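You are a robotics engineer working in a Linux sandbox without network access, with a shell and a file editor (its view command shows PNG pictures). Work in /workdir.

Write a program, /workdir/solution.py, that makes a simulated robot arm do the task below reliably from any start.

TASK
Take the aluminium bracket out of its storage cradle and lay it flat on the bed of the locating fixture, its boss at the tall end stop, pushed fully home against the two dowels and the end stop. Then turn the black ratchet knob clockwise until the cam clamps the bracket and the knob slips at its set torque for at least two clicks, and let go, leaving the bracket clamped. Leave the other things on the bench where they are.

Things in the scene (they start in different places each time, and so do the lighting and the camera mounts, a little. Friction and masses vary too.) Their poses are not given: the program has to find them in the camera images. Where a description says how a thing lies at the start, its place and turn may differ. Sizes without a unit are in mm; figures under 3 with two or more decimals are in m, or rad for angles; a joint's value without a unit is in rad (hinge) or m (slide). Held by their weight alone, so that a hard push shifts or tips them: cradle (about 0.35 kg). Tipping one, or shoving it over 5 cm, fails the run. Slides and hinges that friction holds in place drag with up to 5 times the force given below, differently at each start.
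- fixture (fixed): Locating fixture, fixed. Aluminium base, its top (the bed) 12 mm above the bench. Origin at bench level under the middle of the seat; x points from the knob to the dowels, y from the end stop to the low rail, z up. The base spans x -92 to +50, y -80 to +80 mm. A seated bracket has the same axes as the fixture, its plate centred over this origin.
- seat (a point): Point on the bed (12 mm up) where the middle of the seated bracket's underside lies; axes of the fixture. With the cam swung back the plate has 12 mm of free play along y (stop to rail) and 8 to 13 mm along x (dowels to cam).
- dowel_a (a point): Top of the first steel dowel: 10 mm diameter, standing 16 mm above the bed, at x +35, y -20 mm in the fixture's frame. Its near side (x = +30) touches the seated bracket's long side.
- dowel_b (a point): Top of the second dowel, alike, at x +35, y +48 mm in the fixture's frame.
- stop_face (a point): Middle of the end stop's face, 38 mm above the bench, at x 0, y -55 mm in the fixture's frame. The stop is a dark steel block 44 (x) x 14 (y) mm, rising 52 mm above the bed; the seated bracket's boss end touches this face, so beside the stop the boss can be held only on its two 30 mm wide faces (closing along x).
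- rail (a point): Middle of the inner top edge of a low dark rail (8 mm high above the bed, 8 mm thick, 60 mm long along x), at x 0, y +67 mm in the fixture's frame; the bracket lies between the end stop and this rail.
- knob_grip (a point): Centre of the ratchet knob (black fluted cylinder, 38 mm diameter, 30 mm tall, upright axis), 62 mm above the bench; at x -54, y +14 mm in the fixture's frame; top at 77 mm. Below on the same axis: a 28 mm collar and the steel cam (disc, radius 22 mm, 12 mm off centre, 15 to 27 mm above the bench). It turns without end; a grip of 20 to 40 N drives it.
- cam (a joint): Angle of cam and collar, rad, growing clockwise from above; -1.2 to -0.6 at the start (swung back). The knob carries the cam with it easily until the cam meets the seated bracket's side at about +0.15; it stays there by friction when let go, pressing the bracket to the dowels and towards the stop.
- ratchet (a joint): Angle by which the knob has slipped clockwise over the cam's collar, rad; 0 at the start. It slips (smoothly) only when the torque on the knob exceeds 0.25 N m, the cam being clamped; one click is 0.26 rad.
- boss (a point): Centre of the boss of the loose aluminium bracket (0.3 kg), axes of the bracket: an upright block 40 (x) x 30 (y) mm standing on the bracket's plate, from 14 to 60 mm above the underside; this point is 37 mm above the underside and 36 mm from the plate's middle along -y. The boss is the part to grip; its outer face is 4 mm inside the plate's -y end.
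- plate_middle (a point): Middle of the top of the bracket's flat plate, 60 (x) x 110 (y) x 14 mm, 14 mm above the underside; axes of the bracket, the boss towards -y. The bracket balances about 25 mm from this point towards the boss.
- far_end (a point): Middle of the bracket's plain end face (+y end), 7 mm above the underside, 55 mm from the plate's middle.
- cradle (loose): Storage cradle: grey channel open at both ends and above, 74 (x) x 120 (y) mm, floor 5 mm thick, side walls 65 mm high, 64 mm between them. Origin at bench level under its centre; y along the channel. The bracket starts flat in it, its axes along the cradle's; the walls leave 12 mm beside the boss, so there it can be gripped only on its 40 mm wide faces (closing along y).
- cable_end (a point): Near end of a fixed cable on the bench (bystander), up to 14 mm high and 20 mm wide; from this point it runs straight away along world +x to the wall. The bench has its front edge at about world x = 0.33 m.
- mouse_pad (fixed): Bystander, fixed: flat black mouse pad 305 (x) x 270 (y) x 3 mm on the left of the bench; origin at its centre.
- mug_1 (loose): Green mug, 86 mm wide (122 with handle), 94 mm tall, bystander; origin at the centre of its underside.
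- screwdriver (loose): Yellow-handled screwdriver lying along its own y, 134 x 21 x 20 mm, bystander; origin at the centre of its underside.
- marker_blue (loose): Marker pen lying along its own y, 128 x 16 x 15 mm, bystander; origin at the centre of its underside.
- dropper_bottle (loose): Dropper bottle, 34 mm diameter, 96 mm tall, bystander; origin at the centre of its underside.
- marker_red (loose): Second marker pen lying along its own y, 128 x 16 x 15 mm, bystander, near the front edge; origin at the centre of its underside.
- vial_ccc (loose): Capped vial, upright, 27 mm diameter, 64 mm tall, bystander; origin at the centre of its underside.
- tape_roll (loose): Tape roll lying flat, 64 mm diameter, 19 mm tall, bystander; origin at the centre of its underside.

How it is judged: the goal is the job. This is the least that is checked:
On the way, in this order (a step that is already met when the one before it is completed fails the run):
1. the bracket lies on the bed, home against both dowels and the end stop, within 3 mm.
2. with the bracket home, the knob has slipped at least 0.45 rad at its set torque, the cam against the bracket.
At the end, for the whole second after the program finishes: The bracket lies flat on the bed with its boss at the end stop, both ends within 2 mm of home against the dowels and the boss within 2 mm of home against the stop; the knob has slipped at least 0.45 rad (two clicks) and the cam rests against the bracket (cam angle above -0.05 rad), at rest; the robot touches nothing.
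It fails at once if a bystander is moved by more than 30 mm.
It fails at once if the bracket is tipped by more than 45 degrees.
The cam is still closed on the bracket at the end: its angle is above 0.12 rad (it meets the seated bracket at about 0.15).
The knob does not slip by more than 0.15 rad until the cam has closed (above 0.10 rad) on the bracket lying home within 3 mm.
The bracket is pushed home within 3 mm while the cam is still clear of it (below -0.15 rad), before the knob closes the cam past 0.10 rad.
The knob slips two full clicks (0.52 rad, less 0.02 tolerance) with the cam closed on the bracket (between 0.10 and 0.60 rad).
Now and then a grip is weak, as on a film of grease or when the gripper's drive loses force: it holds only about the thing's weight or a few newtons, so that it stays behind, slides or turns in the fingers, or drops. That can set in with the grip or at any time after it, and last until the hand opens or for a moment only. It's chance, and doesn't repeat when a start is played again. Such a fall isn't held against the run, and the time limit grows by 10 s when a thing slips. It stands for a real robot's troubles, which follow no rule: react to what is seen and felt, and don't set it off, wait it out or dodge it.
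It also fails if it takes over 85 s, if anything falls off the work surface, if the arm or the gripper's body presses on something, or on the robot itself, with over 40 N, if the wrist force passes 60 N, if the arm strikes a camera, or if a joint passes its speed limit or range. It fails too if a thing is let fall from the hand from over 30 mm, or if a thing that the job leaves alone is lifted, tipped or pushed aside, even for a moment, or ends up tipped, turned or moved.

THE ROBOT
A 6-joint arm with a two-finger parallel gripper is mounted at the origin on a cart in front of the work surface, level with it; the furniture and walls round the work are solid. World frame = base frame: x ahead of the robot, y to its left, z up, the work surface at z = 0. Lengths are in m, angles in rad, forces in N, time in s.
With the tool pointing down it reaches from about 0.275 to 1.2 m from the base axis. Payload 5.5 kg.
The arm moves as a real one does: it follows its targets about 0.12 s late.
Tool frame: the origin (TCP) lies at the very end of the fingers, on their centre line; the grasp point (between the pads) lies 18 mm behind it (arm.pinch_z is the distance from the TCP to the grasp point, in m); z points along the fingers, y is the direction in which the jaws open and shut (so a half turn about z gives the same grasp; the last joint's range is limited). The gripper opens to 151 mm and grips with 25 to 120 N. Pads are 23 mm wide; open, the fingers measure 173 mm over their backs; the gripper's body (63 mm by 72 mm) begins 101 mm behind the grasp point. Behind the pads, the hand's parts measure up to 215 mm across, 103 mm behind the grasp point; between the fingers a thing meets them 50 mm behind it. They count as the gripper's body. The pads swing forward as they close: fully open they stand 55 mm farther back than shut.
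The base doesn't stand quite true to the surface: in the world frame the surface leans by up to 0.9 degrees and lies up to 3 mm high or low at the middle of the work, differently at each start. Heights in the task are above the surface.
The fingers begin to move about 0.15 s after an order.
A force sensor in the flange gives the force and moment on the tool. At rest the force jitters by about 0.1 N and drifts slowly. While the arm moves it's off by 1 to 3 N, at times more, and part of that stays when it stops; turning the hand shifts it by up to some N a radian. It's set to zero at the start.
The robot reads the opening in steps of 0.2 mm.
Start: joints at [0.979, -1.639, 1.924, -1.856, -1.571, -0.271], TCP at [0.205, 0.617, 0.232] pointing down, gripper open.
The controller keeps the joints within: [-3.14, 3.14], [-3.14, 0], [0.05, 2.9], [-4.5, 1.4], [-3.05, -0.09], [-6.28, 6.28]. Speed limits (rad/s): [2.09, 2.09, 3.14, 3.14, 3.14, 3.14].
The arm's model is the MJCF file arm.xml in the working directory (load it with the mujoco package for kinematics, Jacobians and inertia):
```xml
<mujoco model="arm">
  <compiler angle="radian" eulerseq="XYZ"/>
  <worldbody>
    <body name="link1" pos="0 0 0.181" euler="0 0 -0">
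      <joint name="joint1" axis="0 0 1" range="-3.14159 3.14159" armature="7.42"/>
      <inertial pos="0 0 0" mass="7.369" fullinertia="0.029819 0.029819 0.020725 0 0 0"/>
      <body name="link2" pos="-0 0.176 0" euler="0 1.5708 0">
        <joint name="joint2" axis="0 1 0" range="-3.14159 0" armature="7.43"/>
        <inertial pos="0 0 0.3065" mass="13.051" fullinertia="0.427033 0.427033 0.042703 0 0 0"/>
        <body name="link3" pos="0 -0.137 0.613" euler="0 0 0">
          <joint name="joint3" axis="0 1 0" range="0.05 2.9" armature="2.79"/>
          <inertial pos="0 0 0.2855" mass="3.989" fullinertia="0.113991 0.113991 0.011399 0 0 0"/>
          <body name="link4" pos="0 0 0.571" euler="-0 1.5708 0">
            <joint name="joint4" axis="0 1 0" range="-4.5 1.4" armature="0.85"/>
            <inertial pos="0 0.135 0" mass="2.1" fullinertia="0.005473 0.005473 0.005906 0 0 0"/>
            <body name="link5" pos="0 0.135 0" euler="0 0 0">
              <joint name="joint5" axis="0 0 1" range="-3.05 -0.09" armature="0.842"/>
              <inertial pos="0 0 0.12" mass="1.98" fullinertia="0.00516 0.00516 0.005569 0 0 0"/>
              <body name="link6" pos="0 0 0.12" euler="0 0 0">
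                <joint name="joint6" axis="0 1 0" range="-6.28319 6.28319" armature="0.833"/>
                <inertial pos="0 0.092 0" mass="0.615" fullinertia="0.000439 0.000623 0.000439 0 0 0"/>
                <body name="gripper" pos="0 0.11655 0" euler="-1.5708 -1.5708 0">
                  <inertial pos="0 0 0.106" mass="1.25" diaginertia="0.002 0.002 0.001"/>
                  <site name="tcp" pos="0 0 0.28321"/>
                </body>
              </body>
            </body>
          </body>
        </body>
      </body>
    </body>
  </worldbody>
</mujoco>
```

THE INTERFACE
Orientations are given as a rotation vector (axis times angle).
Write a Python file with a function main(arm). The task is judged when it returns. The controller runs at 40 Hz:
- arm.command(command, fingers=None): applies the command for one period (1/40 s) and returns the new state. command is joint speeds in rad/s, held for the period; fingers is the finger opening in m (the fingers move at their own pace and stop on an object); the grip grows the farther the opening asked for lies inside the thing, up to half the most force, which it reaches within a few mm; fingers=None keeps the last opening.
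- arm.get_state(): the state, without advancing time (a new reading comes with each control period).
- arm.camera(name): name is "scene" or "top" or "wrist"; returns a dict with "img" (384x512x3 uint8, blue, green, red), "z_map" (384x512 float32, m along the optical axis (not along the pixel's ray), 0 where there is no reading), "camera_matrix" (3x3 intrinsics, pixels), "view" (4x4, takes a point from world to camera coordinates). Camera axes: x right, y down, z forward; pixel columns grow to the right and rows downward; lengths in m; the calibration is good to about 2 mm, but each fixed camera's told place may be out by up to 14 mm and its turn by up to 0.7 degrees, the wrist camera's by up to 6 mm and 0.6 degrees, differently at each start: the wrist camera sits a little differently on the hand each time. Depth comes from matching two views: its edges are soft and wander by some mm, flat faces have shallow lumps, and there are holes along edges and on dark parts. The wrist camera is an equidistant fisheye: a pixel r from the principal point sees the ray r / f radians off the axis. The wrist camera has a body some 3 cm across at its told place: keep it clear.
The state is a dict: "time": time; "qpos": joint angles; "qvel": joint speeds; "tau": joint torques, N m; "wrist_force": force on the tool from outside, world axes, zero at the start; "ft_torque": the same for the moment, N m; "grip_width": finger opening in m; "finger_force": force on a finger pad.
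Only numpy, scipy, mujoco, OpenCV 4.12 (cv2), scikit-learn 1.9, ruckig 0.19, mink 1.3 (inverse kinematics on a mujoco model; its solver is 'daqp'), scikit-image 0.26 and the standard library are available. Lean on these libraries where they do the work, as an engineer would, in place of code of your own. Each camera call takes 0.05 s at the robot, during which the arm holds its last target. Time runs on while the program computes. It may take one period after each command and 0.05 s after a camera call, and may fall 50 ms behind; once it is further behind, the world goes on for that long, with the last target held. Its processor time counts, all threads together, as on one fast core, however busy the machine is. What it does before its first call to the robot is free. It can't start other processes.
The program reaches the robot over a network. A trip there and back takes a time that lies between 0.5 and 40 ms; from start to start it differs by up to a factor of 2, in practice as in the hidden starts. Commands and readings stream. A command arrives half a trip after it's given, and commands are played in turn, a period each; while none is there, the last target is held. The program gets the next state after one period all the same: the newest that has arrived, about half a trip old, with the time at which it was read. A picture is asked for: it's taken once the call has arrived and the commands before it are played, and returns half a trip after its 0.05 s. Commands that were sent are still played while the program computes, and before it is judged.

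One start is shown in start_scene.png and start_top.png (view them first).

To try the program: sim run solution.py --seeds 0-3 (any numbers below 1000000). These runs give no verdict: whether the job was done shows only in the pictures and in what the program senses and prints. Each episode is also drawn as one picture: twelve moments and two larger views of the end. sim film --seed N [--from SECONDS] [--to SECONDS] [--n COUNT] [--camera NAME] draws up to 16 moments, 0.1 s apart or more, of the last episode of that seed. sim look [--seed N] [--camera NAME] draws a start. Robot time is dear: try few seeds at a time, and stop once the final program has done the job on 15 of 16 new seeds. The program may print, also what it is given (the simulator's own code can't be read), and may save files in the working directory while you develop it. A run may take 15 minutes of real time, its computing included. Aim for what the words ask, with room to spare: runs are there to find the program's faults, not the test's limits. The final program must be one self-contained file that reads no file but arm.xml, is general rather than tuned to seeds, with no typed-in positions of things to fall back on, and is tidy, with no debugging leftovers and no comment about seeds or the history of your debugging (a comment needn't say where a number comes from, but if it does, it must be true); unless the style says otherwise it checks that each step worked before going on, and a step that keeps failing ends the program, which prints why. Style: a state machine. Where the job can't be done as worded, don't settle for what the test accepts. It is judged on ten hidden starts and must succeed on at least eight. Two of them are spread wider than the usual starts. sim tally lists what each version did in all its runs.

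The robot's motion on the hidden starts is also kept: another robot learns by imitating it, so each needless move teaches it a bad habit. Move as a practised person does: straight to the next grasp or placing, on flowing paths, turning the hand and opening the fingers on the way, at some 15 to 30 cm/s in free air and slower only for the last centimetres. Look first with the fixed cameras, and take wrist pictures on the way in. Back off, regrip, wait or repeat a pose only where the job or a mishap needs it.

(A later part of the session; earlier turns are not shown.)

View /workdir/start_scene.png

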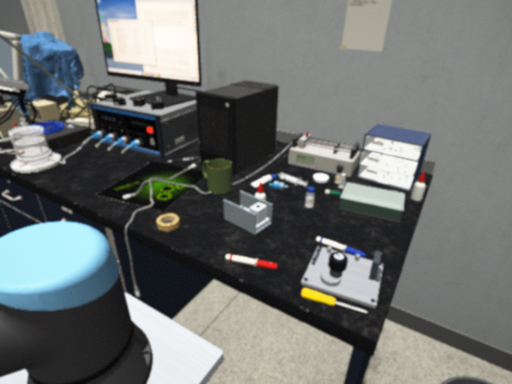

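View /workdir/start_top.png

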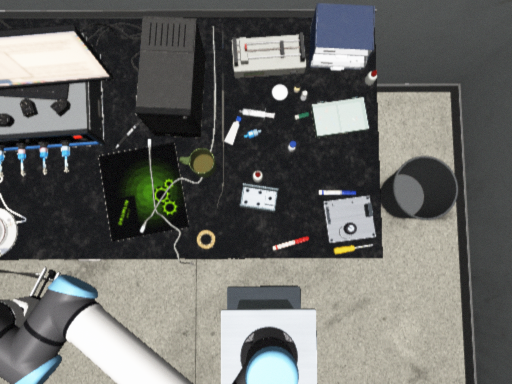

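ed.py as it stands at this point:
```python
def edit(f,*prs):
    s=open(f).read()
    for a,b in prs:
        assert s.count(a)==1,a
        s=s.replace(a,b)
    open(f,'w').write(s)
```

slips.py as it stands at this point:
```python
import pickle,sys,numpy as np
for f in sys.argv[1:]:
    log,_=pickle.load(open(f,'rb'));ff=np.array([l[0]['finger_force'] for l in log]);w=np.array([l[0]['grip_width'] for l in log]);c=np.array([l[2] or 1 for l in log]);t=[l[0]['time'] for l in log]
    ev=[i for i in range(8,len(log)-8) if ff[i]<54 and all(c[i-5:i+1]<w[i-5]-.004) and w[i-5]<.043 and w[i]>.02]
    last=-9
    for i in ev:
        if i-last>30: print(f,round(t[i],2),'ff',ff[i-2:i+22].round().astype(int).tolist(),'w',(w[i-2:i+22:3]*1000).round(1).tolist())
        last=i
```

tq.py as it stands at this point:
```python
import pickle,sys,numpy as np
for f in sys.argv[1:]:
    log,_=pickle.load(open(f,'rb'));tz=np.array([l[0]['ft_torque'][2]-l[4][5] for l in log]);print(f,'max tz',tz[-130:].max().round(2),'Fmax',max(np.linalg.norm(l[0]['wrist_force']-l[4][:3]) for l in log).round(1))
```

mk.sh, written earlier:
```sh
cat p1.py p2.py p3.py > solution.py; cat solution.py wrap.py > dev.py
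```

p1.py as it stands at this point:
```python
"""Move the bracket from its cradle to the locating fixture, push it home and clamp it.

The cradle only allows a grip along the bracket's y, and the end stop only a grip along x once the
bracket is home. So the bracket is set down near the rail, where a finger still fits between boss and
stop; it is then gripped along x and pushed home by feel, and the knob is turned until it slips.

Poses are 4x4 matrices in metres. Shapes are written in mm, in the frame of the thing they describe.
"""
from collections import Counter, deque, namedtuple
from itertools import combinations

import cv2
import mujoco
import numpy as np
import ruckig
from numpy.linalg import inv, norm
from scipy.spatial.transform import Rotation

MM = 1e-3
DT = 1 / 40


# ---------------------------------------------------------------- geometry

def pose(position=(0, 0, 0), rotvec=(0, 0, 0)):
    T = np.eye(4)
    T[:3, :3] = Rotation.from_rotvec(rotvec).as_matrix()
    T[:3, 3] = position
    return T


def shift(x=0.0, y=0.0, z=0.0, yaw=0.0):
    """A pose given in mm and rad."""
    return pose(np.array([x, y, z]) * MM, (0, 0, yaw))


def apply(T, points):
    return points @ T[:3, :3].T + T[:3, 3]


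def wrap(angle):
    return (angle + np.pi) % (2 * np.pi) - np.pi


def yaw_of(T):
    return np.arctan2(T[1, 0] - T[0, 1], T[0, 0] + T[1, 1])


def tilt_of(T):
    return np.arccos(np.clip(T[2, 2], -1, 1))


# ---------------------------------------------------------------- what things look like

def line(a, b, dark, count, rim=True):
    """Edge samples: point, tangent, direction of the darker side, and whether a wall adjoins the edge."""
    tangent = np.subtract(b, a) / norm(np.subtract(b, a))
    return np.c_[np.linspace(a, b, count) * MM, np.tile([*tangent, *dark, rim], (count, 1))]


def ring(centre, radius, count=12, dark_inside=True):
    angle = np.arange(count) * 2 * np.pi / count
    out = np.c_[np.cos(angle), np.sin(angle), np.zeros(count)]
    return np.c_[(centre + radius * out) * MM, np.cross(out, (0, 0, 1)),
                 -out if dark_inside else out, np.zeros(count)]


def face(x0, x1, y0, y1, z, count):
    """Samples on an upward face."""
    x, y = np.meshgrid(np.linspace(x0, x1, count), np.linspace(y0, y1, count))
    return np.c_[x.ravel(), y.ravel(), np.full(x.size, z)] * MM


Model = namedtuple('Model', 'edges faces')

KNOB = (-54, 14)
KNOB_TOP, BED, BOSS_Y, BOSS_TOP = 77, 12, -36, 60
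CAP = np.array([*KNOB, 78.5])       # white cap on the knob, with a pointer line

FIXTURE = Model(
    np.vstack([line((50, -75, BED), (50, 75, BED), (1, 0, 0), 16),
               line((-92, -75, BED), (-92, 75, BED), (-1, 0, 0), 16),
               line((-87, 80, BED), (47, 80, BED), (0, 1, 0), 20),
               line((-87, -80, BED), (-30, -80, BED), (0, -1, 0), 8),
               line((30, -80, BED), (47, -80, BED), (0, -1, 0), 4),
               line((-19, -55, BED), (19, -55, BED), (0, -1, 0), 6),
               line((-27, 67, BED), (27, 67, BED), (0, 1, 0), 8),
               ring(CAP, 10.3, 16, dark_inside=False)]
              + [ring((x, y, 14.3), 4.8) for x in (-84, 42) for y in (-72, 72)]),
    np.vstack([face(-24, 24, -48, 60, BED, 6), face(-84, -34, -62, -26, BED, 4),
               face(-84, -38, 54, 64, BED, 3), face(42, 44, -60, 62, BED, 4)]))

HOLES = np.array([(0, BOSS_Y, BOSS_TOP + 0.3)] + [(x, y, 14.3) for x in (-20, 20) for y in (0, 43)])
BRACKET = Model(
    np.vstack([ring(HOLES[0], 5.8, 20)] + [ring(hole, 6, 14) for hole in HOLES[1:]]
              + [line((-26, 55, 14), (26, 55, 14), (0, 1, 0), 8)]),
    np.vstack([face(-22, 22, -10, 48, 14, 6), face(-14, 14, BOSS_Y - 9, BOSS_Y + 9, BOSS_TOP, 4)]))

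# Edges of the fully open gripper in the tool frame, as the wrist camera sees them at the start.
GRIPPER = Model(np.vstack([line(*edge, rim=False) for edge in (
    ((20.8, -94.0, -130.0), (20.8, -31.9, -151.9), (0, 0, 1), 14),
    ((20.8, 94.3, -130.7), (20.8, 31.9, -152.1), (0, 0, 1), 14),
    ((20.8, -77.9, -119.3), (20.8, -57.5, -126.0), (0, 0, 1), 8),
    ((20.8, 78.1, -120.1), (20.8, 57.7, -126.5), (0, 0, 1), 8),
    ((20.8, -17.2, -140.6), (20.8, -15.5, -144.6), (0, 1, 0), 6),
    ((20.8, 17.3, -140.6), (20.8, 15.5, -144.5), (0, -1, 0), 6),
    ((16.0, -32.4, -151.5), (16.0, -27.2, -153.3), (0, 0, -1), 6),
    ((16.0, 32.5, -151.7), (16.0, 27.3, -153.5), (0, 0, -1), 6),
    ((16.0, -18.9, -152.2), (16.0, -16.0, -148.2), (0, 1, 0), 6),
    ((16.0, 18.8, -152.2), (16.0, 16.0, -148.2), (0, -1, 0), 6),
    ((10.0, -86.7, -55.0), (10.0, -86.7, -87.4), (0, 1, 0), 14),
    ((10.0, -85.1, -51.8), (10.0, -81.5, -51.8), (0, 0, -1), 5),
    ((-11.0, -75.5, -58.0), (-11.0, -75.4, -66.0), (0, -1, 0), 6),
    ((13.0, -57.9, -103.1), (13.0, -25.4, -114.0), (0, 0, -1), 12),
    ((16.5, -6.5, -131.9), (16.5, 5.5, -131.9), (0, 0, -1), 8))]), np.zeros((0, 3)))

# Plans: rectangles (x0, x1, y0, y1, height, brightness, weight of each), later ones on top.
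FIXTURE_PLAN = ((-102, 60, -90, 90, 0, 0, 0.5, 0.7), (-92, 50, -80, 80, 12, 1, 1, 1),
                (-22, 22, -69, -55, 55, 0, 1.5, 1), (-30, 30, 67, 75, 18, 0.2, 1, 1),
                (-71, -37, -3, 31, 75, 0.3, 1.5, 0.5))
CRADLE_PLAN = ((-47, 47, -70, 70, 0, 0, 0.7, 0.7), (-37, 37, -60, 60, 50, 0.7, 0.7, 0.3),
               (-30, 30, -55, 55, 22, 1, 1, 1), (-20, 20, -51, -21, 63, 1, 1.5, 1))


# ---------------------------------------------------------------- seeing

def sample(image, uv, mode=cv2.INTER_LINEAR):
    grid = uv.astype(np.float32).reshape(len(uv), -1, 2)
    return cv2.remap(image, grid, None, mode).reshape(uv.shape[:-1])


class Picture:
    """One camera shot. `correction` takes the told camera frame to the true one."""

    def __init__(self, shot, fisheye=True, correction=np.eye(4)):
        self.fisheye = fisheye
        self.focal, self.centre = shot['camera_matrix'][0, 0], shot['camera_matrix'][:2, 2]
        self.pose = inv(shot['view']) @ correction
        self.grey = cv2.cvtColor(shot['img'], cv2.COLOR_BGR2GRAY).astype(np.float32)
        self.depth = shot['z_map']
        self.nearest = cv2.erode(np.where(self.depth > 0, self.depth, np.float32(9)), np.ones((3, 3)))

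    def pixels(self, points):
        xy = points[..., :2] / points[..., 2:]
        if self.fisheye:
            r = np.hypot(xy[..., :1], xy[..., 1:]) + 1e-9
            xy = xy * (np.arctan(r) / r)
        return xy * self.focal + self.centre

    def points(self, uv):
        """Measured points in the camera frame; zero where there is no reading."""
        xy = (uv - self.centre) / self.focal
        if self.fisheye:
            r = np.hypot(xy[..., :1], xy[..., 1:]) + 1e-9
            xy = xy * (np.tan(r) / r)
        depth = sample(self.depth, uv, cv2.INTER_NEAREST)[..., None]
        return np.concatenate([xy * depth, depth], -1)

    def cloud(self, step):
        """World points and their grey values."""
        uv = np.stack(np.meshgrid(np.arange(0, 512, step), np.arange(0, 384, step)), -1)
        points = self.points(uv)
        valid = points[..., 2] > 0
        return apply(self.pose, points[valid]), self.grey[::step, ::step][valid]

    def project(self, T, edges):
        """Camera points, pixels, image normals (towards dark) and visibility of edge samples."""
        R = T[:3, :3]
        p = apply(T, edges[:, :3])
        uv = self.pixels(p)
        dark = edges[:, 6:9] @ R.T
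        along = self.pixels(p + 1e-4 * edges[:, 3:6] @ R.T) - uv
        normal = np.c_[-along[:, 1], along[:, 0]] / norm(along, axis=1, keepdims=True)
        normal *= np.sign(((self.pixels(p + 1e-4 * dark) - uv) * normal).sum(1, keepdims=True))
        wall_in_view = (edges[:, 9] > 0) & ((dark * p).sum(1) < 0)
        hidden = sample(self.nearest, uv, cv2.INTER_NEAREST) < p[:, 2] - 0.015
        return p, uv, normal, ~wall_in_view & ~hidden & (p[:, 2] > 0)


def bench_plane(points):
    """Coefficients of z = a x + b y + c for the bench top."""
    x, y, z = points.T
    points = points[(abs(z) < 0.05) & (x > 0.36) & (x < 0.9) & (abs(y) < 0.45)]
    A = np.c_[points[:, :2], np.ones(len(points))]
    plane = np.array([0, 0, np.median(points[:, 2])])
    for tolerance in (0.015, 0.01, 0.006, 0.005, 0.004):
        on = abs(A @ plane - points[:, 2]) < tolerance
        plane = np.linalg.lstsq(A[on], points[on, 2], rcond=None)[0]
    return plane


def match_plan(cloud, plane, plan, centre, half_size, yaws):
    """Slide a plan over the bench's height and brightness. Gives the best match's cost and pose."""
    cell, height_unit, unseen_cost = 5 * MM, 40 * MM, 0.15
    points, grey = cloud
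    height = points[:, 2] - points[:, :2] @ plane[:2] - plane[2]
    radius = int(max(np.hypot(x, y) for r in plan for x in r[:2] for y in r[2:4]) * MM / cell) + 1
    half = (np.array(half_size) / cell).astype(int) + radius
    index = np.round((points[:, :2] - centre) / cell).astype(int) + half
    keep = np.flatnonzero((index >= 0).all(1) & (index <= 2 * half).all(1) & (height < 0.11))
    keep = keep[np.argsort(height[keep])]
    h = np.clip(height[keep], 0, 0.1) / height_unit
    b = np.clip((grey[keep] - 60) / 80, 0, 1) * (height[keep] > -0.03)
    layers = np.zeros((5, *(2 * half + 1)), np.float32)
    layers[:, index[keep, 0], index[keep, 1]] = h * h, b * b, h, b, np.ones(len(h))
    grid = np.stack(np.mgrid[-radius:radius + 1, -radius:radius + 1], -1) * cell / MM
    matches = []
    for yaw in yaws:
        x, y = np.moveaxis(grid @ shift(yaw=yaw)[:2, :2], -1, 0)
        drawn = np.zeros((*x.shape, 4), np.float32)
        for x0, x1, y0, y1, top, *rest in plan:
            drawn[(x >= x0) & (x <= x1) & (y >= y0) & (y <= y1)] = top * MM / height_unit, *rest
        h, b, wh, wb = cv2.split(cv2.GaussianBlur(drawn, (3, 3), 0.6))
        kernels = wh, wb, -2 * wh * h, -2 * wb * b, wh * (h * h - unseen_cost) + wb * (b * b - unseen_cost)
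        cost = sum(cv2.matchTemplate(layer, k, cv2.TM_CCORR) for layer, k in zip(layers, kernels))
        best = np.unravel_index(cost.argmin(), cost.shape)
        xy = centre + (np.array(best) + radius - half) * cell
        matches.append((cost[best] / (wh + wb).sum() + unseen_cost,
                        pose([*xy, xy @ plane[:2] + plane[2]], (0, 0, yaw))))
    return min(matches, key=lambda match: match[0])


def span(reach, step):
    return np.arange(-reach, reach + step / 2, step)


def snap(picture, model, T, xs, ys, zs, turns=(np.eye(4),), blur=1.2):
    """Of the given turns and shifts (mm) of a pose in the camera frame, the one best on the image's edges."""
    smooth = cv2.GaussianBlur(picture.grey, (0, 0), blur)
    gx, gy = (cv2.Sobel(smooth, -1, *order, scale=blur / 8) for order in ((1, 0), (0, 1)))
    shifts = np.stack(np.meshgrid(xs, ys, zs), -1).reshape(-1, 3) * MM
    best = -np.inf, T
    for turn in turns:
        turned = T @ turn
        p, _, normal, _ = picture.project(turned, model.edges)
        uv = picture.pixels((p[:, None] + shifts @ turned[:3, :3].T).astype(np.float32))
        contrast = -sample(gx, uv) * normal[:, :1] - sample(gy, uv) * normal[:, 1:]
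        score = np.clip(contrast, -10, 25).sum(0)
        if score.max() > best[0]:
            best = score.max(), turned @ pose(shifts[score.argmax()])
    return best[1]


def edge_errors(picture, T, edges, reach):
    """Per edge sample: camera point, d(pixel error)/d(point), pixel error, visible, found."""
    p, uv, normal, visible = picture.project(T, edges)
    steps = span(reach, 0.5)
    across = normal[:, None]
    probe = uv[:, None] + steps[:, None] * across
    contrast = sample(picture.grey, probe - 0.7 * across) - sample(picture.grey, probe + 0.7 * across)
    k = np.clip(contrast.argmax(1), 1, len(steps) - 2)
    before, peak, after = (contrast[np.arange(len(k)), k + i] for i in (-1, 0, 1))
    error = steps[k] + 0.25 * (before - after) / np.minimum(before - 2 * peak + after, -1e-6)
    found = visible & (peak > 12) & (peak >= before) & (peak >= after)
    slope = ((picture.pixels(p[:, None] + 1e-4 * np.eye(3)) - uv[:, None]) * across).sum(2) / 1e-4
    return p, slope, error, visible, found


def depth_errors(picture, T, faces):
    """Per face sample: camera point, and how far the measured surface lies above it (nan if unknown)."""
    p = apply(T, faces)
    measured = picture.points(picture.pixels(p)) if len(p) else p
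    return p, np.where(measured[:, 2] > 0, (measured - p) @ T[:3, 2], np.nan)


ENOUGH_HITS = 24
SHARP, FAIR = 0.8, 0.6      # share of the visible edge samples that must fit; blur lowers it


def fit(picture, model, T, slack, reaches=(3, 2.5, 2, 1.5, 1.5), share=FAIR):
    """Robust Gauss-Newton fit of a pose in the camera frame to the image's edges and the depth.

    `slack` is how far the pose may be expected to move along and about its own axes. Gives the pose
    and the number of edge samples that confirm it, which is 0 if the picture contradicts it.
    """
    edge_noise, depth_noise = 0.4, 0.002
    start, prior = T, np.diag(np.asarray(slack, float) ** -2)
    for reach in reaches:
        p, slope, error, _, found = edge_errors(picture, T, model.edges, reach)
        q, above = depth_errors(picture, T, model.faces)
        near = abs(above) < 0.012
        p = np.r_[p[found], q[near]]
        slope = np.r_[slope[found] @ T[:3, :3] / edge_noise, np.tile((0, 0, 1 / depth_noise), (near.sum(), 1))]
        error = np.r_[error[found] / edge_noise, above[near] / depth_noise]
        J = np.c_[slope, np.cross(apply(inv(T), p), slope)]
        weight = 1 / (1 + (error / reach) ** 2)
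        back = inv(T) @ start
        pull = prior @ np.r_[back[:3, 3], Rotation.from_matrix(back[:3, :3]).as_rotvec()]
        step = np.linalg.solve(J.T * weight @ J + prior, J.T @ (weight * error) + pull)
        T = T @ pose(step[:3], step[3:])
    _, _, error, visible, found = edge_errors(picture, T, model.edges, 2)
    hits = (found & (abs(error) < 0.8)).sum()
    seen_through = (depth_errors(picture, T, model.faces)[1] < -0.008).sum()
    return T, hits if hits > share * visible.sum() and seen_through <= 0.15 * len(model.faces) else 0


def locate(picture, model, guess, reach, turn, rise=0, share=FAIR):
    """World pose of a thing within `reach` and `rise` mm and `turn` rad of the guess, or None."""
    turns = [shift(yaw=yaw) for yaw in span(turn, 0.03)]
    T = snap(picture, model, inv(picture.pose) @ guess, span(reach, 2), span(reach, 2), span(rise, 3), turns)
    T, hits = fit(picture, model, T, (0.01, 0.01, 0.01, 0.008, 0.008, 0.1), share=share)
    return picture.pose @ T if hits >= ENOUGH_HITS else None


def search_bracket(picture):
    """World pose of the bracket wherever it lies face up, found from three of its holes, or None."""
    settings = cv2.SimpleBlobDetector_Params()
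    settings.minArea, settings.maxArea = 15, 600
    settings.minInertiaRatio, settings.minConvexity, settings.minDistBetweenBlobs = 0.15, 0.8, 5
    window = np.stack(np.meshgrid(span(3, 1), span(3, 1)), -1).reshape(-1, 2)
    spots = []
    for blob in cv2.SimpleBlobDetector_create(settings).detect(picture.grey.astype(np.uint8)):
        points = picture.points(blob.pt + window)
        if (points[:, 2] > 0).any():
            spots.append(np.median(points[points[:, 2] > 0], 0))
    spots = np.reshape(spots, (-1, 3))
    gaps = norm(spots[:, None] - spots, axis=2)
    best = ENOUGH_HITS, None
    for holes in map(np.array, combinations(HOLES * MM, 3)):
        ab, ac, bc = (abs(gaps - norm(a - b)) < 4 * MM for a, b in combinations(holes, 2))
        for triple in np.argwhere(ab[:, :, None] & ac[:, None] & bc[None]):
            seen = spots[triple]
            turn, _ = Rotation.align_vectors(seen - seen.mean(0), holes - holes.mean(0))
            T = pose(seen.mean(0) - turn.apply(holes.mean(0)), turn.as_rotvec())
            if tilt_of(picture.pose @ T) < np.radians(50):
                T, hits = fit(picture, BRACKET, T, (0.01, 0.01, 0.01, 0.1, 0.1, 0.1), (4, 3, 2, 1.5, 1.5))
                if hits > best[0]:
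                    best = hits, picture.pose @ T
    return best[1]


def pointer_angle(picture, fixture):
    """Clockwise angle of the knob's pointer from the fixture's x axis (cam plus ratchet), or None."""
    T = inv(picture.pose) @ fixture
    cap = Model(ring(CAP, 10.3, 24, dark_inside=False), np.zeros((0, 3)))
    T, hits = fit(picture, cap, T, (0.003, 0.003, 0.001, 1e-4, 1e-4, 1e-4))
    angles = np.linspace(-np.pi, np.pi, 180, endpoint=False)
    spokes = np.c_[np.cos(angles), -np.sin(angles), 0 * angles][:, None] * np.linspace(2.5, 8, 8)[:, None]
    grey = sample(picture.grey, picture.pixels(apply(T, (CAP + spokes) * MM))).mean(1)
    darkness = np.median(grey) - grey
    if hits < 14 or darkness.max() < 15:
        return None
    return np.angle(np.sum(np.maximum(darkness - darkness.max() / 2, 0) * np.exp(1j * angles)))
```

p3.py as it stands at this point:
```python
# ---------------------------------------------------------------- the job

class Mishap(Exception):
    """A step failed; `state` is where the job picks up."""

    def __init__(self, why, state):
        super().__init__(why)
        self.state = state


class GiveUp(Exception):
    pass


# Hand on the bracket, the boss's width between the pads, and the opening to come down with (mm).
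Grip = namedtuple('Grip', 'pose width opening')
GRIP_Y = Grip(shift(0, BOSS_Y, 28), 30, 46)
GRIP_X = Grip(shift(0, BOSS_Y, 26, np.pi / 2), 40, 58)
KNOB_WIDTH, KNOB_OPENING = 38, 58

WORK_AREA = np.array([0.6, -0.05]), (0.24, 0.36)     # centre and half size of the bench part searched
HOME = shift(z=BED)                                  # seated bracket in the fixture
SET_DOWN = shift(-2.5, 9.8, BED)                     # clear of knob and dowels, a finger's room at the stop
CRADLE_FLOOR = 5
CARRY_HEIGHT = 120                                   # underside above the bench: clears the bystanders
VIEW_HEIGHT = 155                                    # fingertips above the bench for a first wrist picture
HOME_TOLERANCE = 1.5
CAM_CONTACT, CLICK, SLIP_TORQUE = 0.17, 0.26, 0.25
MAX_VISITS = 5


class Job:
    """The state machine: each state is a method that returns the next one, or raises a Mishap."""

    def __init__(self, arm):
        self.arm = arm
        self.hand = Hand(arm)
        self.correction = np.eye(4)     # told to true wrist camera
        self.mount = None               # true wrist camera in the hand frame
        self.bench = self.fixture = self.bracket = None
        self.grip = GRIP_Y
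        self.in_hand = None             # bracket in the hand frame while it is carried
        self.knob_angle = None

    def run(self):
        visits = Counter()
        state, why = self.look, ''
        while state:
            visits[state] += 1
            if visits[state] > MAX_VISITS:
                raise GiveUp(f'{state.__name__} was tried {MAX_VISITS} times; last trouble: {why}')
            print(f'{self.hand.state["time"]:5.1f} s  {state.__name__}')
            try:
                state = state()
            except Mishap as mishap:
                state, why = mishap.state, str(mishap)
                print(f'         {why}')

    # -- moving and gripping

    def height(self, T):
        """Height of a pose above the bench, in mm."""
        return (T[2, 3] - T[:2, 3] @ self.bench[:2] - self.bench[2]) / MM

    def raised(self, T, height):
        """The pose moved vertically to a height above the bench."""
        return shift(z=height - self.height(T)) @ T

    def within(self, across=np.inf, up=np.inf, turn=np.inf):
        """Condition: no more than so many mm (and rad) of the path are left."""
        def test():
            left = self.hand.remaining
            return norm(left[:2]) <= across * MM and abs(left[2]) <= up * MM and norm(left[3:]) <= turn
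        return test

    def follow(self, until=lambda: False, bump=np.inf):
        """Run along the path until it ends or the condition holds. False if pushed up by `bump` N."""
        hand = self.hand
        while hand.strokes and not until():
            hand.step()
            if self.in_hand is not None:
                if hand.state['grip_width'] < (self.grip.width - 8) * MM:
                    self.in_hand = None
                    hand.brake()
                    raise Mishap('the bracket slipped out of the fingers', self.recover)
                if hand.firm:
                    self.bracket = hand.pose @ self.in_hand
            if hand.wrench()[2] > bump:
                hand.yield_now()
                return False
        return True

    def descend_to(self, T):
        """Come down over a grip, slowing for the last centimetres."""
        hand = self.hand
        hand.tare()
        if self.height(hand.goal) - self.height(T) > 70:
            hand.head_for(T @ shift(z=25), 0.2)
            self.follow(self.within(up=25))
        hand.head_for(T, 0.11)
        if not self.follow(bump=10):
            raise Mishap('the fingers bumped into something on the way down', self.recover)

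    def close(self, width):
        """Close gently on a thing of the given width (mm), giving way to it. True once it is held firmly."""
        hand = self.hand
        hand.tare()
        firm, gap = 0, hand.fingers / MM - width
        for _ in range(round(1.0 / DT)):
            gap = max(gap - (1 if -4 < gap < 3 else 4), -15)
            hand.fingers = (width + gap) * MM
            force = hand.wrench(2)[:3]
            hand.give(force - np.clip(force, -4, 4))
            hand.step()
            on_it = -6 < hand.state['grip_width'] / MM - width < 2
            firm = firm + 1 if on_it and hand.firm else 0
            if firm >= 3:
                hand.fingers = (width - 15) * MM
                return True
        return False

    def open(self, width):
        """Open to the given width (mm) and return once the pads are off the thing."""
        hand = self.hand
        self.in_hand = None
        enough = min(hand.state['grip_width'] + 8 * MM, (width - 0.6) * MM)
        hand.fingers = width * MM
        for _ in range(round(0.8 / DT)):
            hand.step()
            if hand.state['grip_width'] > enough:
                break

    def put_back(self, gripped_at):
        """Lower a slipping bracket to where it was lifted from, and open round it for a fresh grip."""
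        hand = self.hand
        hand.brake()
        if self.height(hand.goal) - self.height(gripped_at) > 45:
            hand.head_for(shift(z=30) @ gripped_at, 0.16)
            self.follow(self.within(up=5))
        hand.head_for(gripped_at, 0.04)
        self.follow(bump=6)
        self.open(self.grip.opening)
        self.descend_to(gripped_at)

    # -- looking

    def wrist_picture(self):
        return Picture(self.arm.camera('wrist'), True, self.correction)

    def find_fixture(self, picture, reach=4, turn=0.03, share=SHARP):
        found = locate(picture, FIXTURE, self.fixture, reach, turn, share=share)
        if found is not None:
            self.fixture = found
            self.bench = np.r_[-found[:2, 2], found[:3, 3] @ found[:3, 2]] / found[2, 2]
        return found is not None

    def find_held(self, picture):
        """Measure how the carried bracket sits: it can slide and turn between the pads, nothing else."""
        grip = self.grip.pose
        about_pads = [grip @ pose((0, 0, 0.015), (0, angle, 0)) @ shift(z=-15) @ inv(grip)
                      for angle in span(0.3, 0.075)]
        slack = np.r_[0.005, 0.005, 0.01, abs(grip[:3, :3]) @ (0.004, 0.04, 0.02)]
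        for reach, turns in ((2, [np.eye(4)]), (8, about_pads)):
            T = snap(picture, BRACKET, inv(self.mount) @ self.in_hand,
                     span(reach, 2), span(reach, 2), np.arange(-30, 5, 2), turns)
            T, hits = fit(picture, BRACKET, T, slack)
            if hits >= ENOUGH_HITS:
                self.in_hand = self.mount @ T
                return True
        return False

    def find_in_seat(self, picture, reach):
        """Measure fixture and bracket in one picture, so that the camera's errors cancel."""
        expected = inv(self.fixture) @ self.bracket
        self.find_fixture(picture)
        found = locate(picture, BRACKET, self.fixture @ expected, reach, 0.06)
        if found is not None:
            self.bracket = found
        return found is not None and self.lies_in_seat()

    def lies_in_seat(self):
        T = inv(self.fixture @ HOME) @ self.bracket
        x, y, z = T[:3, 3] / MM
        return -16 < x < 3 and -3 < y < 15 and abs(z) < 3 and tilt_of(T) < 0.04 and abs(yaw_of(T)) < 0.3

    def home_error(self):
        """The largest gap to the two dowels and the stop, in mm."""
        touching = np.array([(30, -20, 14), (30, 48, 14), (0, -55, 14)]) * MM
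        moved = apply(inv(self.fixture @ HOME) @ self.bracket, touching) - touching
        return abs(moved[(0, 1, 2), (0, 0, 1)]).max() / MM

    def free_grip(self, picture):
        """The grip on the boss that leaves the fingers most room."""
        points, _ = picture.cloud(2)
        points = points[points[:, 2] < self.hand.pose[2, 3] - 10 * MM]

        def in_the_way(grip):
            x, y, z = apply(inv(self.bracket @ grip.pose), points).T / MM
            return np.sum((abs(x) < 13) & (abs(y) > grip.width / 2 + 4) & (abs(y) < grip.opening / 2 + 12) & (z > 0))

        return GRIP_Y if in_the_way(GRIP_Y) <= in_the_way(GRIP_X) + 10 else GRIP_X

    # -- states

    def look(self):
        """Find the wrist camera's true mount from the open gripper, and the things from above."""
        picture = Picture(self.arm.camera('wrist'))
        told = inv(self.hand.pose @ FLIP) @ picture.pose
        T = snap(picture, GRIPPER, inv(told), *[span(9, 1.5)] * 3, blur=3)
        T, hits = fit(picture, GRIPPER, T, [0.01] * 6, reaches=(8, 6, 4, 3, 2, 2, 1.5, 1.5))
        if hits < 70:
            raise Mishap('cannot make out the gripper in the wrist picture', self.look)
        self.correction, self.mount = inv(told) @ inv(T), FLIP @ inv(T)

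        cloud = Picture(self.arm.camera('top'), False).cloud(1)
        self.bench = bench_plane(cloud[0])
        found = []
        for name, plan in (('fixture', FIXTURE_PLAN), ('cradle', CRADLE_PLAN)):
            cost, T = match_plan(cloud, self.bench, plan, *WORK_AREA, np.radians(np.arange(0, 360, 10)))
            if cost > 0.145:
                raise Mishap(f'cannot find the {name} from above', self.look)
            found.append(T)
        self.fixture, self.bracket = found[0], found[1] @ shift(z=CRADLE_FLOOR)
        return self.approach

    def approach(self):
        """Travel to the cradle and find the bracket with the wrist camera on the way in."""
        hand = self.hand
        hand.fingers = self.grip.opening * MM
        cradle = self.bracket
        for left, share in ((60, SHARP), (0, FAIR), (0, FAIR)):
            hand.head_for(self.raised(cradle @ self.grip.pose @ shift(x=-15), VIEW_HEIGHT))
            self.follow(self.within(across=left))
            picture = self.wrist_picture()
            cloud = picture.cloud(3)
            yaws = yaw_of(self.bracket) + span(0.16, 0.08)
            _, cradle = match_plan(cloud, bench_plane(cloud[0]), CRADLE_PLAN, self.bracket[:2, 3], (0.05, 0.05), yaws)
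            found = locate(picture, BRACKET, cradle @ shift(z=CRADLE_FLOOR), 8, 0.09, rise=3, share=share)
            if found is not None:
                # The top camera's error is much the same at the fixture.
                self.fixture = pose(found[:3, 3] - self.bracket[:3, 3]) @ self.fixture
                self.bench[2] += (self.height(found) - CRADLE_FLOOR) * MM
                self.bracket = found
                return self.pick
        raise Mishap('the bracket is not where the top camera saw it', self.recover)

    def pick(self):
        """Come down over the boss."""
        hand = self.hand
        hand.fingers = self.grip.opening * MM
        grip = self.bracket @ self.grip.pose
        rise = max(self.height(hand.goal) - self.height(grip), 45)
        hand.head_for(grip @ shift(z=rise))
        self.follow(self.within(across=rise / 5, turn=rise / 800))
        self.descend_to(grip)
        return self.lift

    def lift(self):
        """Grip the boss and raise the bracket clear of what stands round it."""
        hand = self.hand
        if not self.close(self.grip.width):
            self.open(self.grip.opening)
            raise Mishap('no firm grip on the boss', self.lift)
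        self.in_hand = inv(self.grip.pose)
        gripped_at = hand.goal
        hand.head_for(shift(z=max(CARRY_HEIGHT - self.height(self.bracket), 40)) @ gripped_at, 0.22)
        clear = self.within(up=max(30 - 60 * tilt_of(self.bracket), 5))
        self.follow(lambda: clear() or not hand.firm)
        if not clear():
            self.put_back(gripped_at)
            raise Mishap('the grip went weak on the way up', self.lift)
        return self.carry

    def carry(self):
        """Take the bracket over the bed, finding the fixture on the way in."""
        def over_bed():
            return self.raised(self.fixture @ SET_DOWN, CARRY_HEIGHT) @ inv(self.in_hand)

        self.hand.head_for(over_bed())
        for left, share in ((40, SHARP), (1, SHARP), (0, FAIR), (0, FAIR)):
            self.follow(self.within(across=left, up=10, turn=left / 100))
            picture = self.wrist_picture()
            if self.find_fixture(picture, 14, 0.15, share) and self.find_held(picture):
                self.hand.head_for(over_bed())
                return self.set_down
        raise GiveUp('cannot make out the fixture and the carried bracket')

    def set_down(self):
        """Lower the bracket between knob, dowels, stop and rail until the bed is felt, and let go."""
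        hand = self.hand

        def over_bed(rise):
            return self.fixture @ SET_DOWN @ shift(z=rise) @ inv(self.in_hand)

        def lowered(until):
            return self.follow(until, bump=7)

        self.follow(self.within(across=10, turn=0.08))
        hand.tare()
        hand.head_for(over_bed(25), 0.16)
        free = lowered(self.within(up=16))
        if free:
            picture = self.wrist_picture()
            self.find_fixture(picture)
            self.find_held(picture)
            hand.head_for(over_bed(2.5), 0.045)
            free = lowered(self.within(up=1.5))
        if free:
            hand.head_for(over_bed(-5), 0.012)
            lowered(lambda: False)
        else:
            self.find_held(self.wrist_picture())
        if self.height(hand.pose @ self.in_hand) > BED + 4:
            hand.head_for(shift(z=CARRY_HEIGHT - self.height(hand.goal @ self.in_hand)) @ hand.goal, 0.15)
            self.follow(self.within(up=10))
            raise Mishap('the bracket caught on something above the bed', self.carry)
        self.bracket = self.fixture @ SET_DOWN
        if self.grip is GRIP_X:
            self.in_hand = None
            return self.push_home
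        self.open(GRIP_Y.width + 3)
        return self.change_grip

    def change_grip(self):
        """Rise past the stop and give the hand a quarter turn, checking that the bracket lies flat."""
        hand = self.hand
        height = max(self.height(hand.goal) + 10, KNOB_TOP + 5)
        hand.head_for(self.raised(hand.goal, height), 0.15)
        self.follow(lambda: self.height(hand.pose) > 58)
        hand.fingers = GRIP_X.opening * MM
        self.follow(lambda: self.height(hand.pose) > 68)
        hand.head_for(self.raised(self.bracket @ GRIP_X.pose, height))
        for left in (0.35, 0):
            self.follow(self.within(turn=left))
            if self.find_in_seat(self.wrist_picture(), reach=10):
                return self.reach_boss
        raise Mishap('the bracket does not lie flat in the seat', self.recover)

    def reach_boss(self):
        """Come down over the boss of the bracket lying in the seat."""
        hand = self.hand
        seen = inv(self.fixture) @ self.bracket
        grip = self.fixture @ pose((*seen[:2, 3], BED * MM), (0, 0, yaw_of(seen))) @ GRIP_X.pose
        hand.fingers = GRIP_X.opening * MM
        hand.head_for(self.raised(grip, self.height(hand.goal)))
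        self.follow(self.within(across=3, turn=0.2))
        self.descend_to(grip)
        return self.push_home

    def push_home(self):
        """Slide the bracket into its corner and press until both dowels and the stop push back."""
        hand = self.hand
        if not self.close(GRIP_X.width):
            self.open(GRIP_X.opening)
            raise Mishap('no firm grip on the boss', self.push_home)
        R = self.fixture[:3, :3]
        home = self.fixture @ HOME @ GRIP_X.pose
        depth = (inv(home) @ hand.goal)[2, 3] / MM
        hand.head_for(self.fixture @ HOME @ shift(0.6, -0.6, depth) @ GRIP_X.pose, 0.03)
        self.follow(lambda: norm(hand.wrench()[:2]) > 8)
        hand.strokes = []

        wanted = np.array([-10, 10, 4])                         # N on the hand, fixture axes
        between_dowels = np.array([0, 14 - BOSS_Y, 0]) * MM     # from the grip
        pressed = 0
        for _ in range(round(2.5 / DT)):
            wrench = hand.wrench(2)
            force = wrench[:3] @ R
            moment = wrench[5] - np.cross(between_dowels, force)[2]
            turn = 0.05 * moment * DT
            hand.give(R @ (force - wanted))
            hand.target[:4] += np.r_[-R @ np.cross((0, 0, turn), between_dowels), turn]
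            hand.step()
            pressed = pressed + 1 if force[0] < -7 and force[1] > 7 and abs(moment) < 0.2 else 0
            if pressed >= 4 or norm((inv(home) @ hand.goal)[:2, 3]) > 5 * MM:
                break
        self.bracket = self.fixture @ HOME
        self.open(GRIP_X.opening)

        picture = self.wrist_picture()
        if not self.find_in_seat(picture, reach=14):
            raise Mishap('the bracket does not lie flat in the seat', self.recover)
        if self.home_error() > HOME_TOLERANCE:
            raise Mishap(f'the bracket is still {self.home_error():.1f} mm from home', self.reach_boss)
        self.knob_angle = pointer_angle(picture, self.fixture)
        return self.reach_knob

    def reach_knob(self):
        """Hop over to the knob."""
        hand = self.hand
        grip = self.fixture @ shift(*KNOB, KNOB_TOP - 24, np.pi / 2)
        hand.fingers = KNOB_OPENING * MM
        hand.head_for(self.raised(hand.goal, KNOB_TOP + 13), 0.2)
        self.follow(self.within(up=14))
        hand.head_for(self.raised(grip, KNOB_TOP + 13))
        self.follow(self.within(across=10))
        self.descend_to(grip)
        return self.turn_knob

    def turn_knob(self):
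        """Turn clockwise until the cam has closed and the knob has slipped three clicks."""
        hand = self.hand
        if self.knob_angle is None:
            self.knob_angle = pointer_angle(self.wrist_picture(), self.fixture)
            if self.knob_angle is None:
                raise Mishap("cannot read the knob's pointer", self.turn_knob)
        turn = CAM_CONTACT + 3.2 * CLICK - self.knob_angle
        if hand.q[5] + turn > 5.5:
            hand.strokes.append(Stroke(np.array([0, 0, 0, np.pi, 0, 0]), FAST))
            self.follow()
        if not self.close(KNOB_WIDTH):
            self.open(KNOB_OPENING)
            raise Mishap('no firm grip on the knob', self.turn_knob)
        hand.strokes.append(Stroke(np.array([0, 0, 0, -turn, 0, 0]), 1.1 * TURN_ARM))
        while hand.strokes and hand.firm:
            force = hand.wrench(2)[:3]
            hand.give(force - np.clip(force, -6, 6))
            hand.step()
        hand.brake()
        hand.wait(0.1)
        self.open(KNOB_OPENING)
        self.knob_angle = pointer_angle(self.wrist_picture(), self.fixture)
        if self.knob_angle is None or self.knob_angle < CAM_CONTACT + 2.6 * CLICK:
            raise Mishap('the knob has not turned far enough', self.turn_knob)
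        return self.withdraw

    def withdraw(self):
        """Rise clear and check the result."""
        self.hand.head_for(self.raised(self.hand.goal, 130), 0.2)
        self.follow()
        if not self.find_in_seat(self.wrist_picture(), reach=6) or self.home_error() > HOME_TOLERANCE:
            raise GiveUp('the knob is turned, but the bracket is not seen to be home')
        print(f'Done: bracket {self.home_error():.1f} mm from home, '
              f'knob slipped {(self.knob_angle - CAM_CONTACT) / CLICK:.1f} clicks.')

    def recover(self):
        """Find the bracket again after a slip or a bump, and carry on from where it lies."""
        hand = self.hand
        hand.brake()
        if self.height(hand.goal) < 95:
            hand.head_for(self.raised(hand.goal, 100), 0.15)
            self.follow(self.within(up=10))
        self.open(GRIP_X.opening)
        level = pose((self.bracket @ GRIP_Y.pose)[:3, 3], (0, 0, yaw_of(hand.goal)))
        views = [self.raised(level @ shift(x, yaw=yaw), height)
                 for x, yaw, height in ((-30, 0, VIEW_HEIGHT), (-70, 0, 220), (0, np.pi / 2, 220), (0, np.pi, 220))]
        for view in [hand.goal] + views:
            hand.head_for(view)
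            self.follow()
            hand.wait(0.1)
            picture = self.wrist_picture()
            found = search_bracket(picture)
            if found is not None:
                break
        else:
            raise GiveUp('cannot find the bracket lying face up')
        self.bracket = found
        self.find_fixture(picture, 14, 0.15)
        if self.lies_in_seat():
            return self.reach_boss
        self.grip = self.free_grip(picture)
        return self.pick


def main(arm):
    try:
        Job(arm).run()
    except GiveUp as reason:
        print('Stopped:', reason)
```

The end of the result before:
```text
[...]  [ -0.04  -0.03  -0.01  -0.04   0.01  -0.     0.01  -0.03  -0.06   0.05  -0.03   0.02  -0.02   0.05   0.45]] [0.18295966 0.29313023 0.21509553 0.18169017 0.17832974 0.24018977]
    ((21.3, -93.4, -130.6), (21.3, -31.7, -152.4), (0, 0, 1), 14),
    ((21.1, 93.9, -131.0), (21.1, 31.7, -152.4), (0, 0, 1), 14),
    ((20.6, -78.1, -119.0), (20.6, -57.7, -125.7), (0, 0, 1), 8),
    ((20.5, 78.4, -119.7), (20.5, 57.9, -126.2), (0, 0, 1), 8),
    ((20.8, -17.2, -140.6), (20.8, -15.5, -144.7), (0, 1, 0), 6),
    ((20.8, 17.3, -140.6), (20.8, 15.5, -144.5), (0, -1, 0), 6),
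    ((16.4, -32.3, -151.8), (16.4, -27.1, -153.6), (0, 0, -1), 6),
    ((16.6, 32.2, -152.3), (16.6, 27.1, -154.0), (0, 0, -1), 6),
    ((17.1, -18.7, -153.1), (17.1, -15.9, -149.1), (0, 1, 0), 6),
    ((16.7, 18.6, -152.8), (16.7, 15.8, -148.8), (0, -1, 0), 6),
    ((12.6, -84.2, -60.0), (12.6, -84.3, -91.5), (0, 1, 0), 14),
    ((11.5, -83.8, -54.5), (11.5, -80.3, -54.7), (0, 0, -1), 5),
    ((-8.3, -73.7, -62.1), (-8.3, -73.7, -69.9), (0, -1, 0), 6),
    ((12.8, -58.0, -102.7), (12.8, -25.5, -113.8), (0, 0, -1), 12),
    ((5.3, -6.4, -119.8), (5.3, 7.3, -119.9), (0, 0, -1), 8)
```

```bash
cd /workdir; python - <<'E'
from ed import edit
s=open('p1.py').read()
a=s.index('for edge in (\n')+14;b=s.index(')]), np.zeros((0, 3)))\n\n# Plans');s=s[:a]+open('segs.txt').read()+s[b:]
a=s.index('CRADLE_PLAN =');b=s.index('\n\n# ---------------------------------------------------------------- seeing')
s=s[:a]+'''CRADLE_PLAN = ((-52, 52, -75, 75, 0, 0, 1, 1), (-43, 43, -66, 66, 25, 0.5, 0.05, 0.05),
               (-36, 36, -58, 58, 42, 0.6, 0.5, 0.2), (-22, 22, -53, 53, 27, 0.9, 1, 0.8),
               (-17, 17, -48, -24, 62, 0.9, 3, 1))

WORK_AREA = np.array([0.6, -0.05]), (0.24, 0.36)     # centre and half size of the bench part searched
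'''+s[b:]
open('p1.py','w').write(s)
edit('p1.py',('40 * MM, 0.15','40 * MM, 0.2'),
('''    x, y, z = points.T
    points = points[(abs(z) < 0.05) & (x > 0.36) & (x < 0.9) & (abs(y) < 0.45)]
''','''    centre, half_size = WORK_AREA
    points = points[(abs(points - (*centre, 0)) < (*half_size, 0.05)).all(1)]
'''))
edit('p3.py',
('WORK_AREA = np.array([0.6, -0.05]), (0.24, 0.36)     # centre and half size of the bench part searched\n',''),
('CAM_CONTACT, CLICK, SLIP_TORQUE = 0.17, 0.26, 0.25','CAM_CONTACT, CLICK = 0.17, 0.26'),
('cost > 0.145','cost > 0.18'),
('''                    self.in_hand = None
                    hand.brake()
''','''                    self.in_hand = None
                    if hand.remaining[2] < -MM:
                        hand.yield_now()
'''),
('''        if not self.close(self.grip.width):
            self.open(self.grip.opening)
            raise Mishap('no firm grip on the boss', self.lift)
''','''        self.close(self.grip.width, self.lift)
'''),
('''        if not self.close(GRIP_X.width):
            self.open(GRIP_X.opening)
            raise Mishap('no firm grip on the boss', self.push_home)
''','''        self.close(GRIP_X.width, self.push_home)
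'''),
('''        if not self.close(KNOB_WIDTH):
            self.open(KNOB_OPENING)
            raise Mishap('no firm grip on the knob', self.turn_knob)
''','''        self.close(KNOB_WIDTH, self.turn_knob)
'''),
('''    def close(self, width):
        """Close gently on a thing of the given width (mm), giving way to it. True once it is held firmly."""''','''    def close(self, width, retry):
        """Close gently on a thing of the given width (mm), giving way to it, until it is held firmly."""'''),
('''                return True
        return False

    def open''','''                return
        self.open(width + 16)
        if on_it:
            raise Mishap('the grip is weak', retry)
        raise Mishap('the fingers did not close on the expected width', self.recover)

    def open'''),
('''        hand.head_for(shift(z=max(CARRY_HEIGHT - self.height(self.bracket), 40)) @ gripped_at, 0.22)
        clear = self.within(up=max(30 - 60 * tilt_of(self.bracket), 5))
        self.follow(lambda: clear() or not hand.firm)
        if not clear():
            self.put_back(gripped_at)
            raise Mishap('the grip went weak on the way up', self.lift)
        return self.carry
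''','''        top = shift(z=max(CARRY_HEIGHT - self.height(self.bracket), 40)) @ gripped_at
        clear = self.within(up=max(30 - 60 * tilt_of(self.bracket), 5))
        for _ in range(2):
            hand.head_for(top, 0.22)
            self.follow(lambda: clear() or not hand.firm)
            if clear():
                return self.carry
            hand.brake()
            if not hand.firm:
                break
        self.put_back(gripped_at)
        raise Mishap('the grip went weak on the way up', self.lift)
'''),
('''        hand = self.hand
        hand.brake()
        if self.height(hand.goal) - self.height(gripped_at) > 45:
            hand.head_for(shift(z=30) @ gripped_at, 0.16)
            self.follow(self.within(up=5))
        hand.head_for(gripped_at, 0.04)
''','''        hand = self.hand
        if self.height(hand.goal) - self.height(gripped_at) > 50:
            hand.head_for(shift(z=38) @ gripped_at, 0.16)
            self.follow(self.within(up=5))
        hand.head_for(gripped_at, 0.035)
'''),
('''        def lowered(until):
            return self.follow(until, bump=7)

''','''        def stuck_high():
            return self.height(hand.pose @ self.in_hand) > BED + 4

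'''),
('free = lowered(self.within(up=16))','free = self.follow(self.within(up=16), bump=7)'),
('free = lowered(self.within(up=1.5))','free = self.follow(self.within(up=1.5), bump=7)'),
('''            lowered(lambda: False)
        else:
            self.find_held(self.wrist_picture())
        if self.height(hand.pose @ self.in_hand) > BED + 4:
''','''            self.follow(bump=7)
        if stuck_high():
            self.find_held(self.wrist_picture())        # it may only have slid down in the fingers
        if stuck_high():
'''),
('''        """Rise past the stop and give the hand a quarter turn, checking that the bracket lies flat."""
        hand = self.hand
        height = max(self.height(hand.goal) + 10, KNOB_TOP + 5)
        hand.head_for(self.raised(hand.goal, height), 0.15)
''','''        """Rise past the stop, open wide and check that the bracket lies flat."""
        hand = self.hand
        hand.head_for(self.raised(hand.goal, KNOB_TOP + 5), 0.15)
'''),
('''> 68)
        hand.head_for(self.raised(self.bracket @ GRIP_X.pose, height))
        for left in (0.35, 0):
            self.follow(self.within(turn=left))
            if self.find_in_seat(self.wrist_picture(), reach=10):
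                return self.reach_boss
        raise Mishap('the bracket does not lie flat in the seat', self.recover)
''','''> 66)
        if not self.find_in_seat(self.wrist_picture(), reach=10):
            raise Mishap('the bracket does not lie flat in the seat', self.recover)
        return self.reach_boss
'''),
('"""Come down over the boss of the bracket lying in the seat."""','"""Turn the hand to close along x and come down over the boss of the bracket lying in the seat."""'),
('self.within(across=3, turn=0.2)','self.within(across=3, turn=0.25)'),
('if pressed >= 4 or norm','if pressed >= 4 or not hand.firm or norm'),
)
E
sh mk.sh; mv logs/* old/; cat > run.sh <<'E'
sim run $1 --seeds $2 | awk '/^ +[0-9.]+ s  /{printf "%s@%s ",$3,$1;next}/printed:/{next}/drawn/{next}{print}'
E
sh run.sh dev.py 106,109,21-24; python slips.py logs/* | grep -v '\[0, '; python tq.py logs/*
```

```text
seed 106: ran (20.42 s, 0.35 s of it while the program computed)
  peaks (forces smoothed over 0.04 s; joint_speed as a share of its limit): {'wrist_N': 17.99, 'joint_speed': 0.63}
look@0.0 approach@0.0 pick@4.2 lift@5.5 carry@6.5 set_down@7.6 change_grip@9.7 reach_boss@10.2 push_home@11.9 reach_knob@13.4 turn_knob@15.1 withdraw@18.2     Done: bracket 0.3 mm from home, knob slipped 3.1 clicks.
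    log logs/23140569.pkl
    G125 c0.046 c0.096 c0.095 B79 F65 B63 held(0.3 36.0 -28.2 t0.007) F62 B70 held(0.4 35.9 -28.3 t0.004) F72 B75 seat(-2.9 9.7 1.0 yaw0.000 tilt0.001) F91 B75 seat(-0.0 0.2 2.1 yaw0.000 tilt0.009) k24 k24 F124 B82 seat(0.2 -0.2 1.2 yaw-0.002 tilt0.004)
seed 109: ran (20.41 s, 0.31 s of it while the program computed)
  peaks (forces smoothed over 0.04 s; joint_speed as a share of its limit): {'wrist_N': 20.29, 'joint_speed': 0.63}
look@0.0 approach@0.0 pick@3.9 lift@5.3 carry@6.3 set_down@7.1 change_grip@9.1 reach_boss@9.6 push_home@11.3 reach_knob@13.5 turn_knob@15.2 withdraw@18.2     Done: bracket 0.0 mm from home, knob slipped 3.0 clicks.
    log logs/23140092.pkl
    G123 c0.060 c0.065 c0.113 B81 F42 B69 held(0.0 35.6 -28.2 t0.008) F58 B71 held(0.2 35.5 -28.1 t0.008) F74 B75 seat(-3.0 10.0 1.0 yaw0.003 tilt0.003) F99 B75 seat(-0.2 0.3 1.6 yaw-0.001 tilt0.004) k23 k24 F119 B83 seat(0.0 -0.0 1.0 yaw-0.001 tilt0.004)
seed 21: ran (19.9 s, 0.18 s of it while the program computed)
  peaks (forces smoothed over 0.04 s; joint_speed as a share of its limit): {'wrist_N': 15.95, 'joint_speed': 0.63}
look@0.0 approach@0.0 pick@3.4 lift@4.8 carry@5.8 set_down@6.6 change_grip@8.7 reach_boss@9.2 push_home@10.9 reach_knob@13.0 turn_knob@14.7 withdraw@17.7     Done: bracket 0.1 mm from home, knob slipped 3.1 clicks.
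    log logs/23138571.pkl
    G123 c0.059 c0.056 c0.097 B76 F47 B70 held(0.3 35.6 -28.0 t0.011) F56 B71 held(0.3 35.5 -28.0 t0.012) F69 B72 seat(-3.3 10.1 0.7 yaw-0.001 tilt0.005) F93 B75 seat(-0.0 0.3 1.5 yaw0.001 tilt0.003) k23 k24 F118 B80 seat(0.1 -0.1 1.0 yaw0.001 tilt0.002)
seed 22: ran (19.96 s, 0.15 s of it while the program computed)
  peaks (forces smoothed over 0.04 s; joint_speed as a share of its limit): {'wrist_N': 15.26, 'joint_speed': 0.63}
look@0.0 approach@0.0 pick@3.6 lift@5.0 carry@6.0 set_down@6.9 change_grip@8.9 reach_boss@9.4 push_home@11.1 reach_knob@13.0 turn_knob@14.7 withdraw@17.7     Done: bracket 0.2 mm from home, knob slipped 3.2 clicks.
    log logs/23141689.pkl
    G125 c0.053 c0.062 c0.127 B60 F73 B68 held(-0.1 35.8 -28.5 t0.009) F56 B71 held(-0.0 35.7 -28.4 t0.009) F73 B75 seat(-3.1 9.8 0.9 yaw-0.002 tilt0.003) F93 B75 seat(-0.0 0.3 1.7 yaw-0.001 tilt0.006) k23 k24 F118 B81 seat(0.2 -0.1 1.2 yaw0.001 tilt0.005)
seed 23: ran (19.85 s, 0.17 s of it while the program computed)
  peaks (forces smoothed over 0.04 s; joint_speed as a share of its limit): {'wrist_N': 17.16, 'joint_speed': 0.63}
look@0.0 approach@0.0 pick@3.0 lift@4.4 carry@5.4 set_down@6.6 change_grip@8.7 reach_boss@9.2 push_home@10.8 reach_knob@13.0 turn_knob@14.7 withdraw@17.6     Done: bracket 0.1 mm from home, knob slipped 3.1 clicks.
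    log logs/23174945.pkl
    G96 c0.066 c0.059 c0.094 B84 F62 B72 held(0.1 35.6 -28.2 t0.005) F60 B71 held(0.1 35.5 -28.1 t0.006) F71 B76 seat(-3.0 10.0 0.5 yaw-0.001 tilt0.002) F92 B75 seat(-0.1 0.1 1.6 yaw0.001 tilt0.004) k24 k24 F113 B84 seat(0.1 -0.1 0.8 yaw-0.001 tilt0.001)
seed 24: ran (20.42 s, 0.29 s of it while the program computed)
  peaks (forces smoothed over 0.04 s; joint_speed as a share of its limit): {'wrist_N': 16.87, 'joint_speed': 0.63}
look@0.0 approach@0.0 pick@3.6 lift@5.0 carry@6.0 set_down@6.9 change_grip@9.0 reach_boss@9.5 push_home@11.2 reach_knob@13.4 turn_knob@15.1 withdraw@18.2     Done: bracket 0.0 mm from home, knob slipped 3.0 clicks.
    log logs/23175396.pkl
    G123 c0.038 c0.055 c0.108 B76 F63 B69 held(0.7 36.1 -27.5 t0.005) F51 B69 held(0.7 36.1 -27.7 t0.004) F66 B74 seat(-2.9 9.8 0.6 yaw0.003 tilt0.003) F92 B76 seat(-0.0 0.2 1.2 yaw-0.001 tilt0.001) k24 k24 F123 B82 seat(-0.0 -0.1 0.5 yaw-0.000 tilt0.002)
6 run
logs/23138571.pkl 5.17 ff [3, 30, 47, 60, 61, 60, 61, 61, 60, 60, 60, 60, 60, 60, 60, 60, 60, 60, 60, 60, 60, 60, 60, 60] w [29.9, 28.1, 28.1, 28.1, 28.1, 28.1, 28.1, 28.1]
logs/23140092.pkl 5.6 ff [3, 30, 47, 60, 61, 61, 61, 61, 61, 60, 60, 60, 60, 60, 60, 60, 60, 60, 60, 60, 60, 60, 60, 60] w [29.9, 28.1, 28.1, 28.1, 28.1, 28.1, 28.1, 28.1]
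logs/23174945.pkl 4.71 ff [3, 30, 47, 60, 60, 60, 60, 60, 60, 60, 60, 60, 60, 60, 60, 60, 60, 60, 60, 60, 60, 60, 60, 60] w [29.9, 28.1, 28.1, 28.1, 28.1, 28.1, 28.1, 28.1]
logs/23175396.pkl 5.29 ff [5, 30, 47, 60, 60, 60, 60, 60, 60, 60, 60, 60, 60, 60, 60, 60, 60, 60, 60, 60, 60, 60, 60, 60] w [29.9, 28.1, 28.1, 28.1, 28.1, 28.1, 28.1, 28.1]
logs/23138571.pkl max tz 0.83 Fmax 17.5
logs/23140092.pkl max tz 0.92 Fmax 22.3
logs/23140569.pkl max tz 0.88 Fmax 20.4
logs/23141689.pkl max tz 0.52 Fmax 20.3
logs/23174945.pkl max tz 0.92 Fmax 19.8
logs/23175396.pkl max tz 1.04 Fmax 18.3
```

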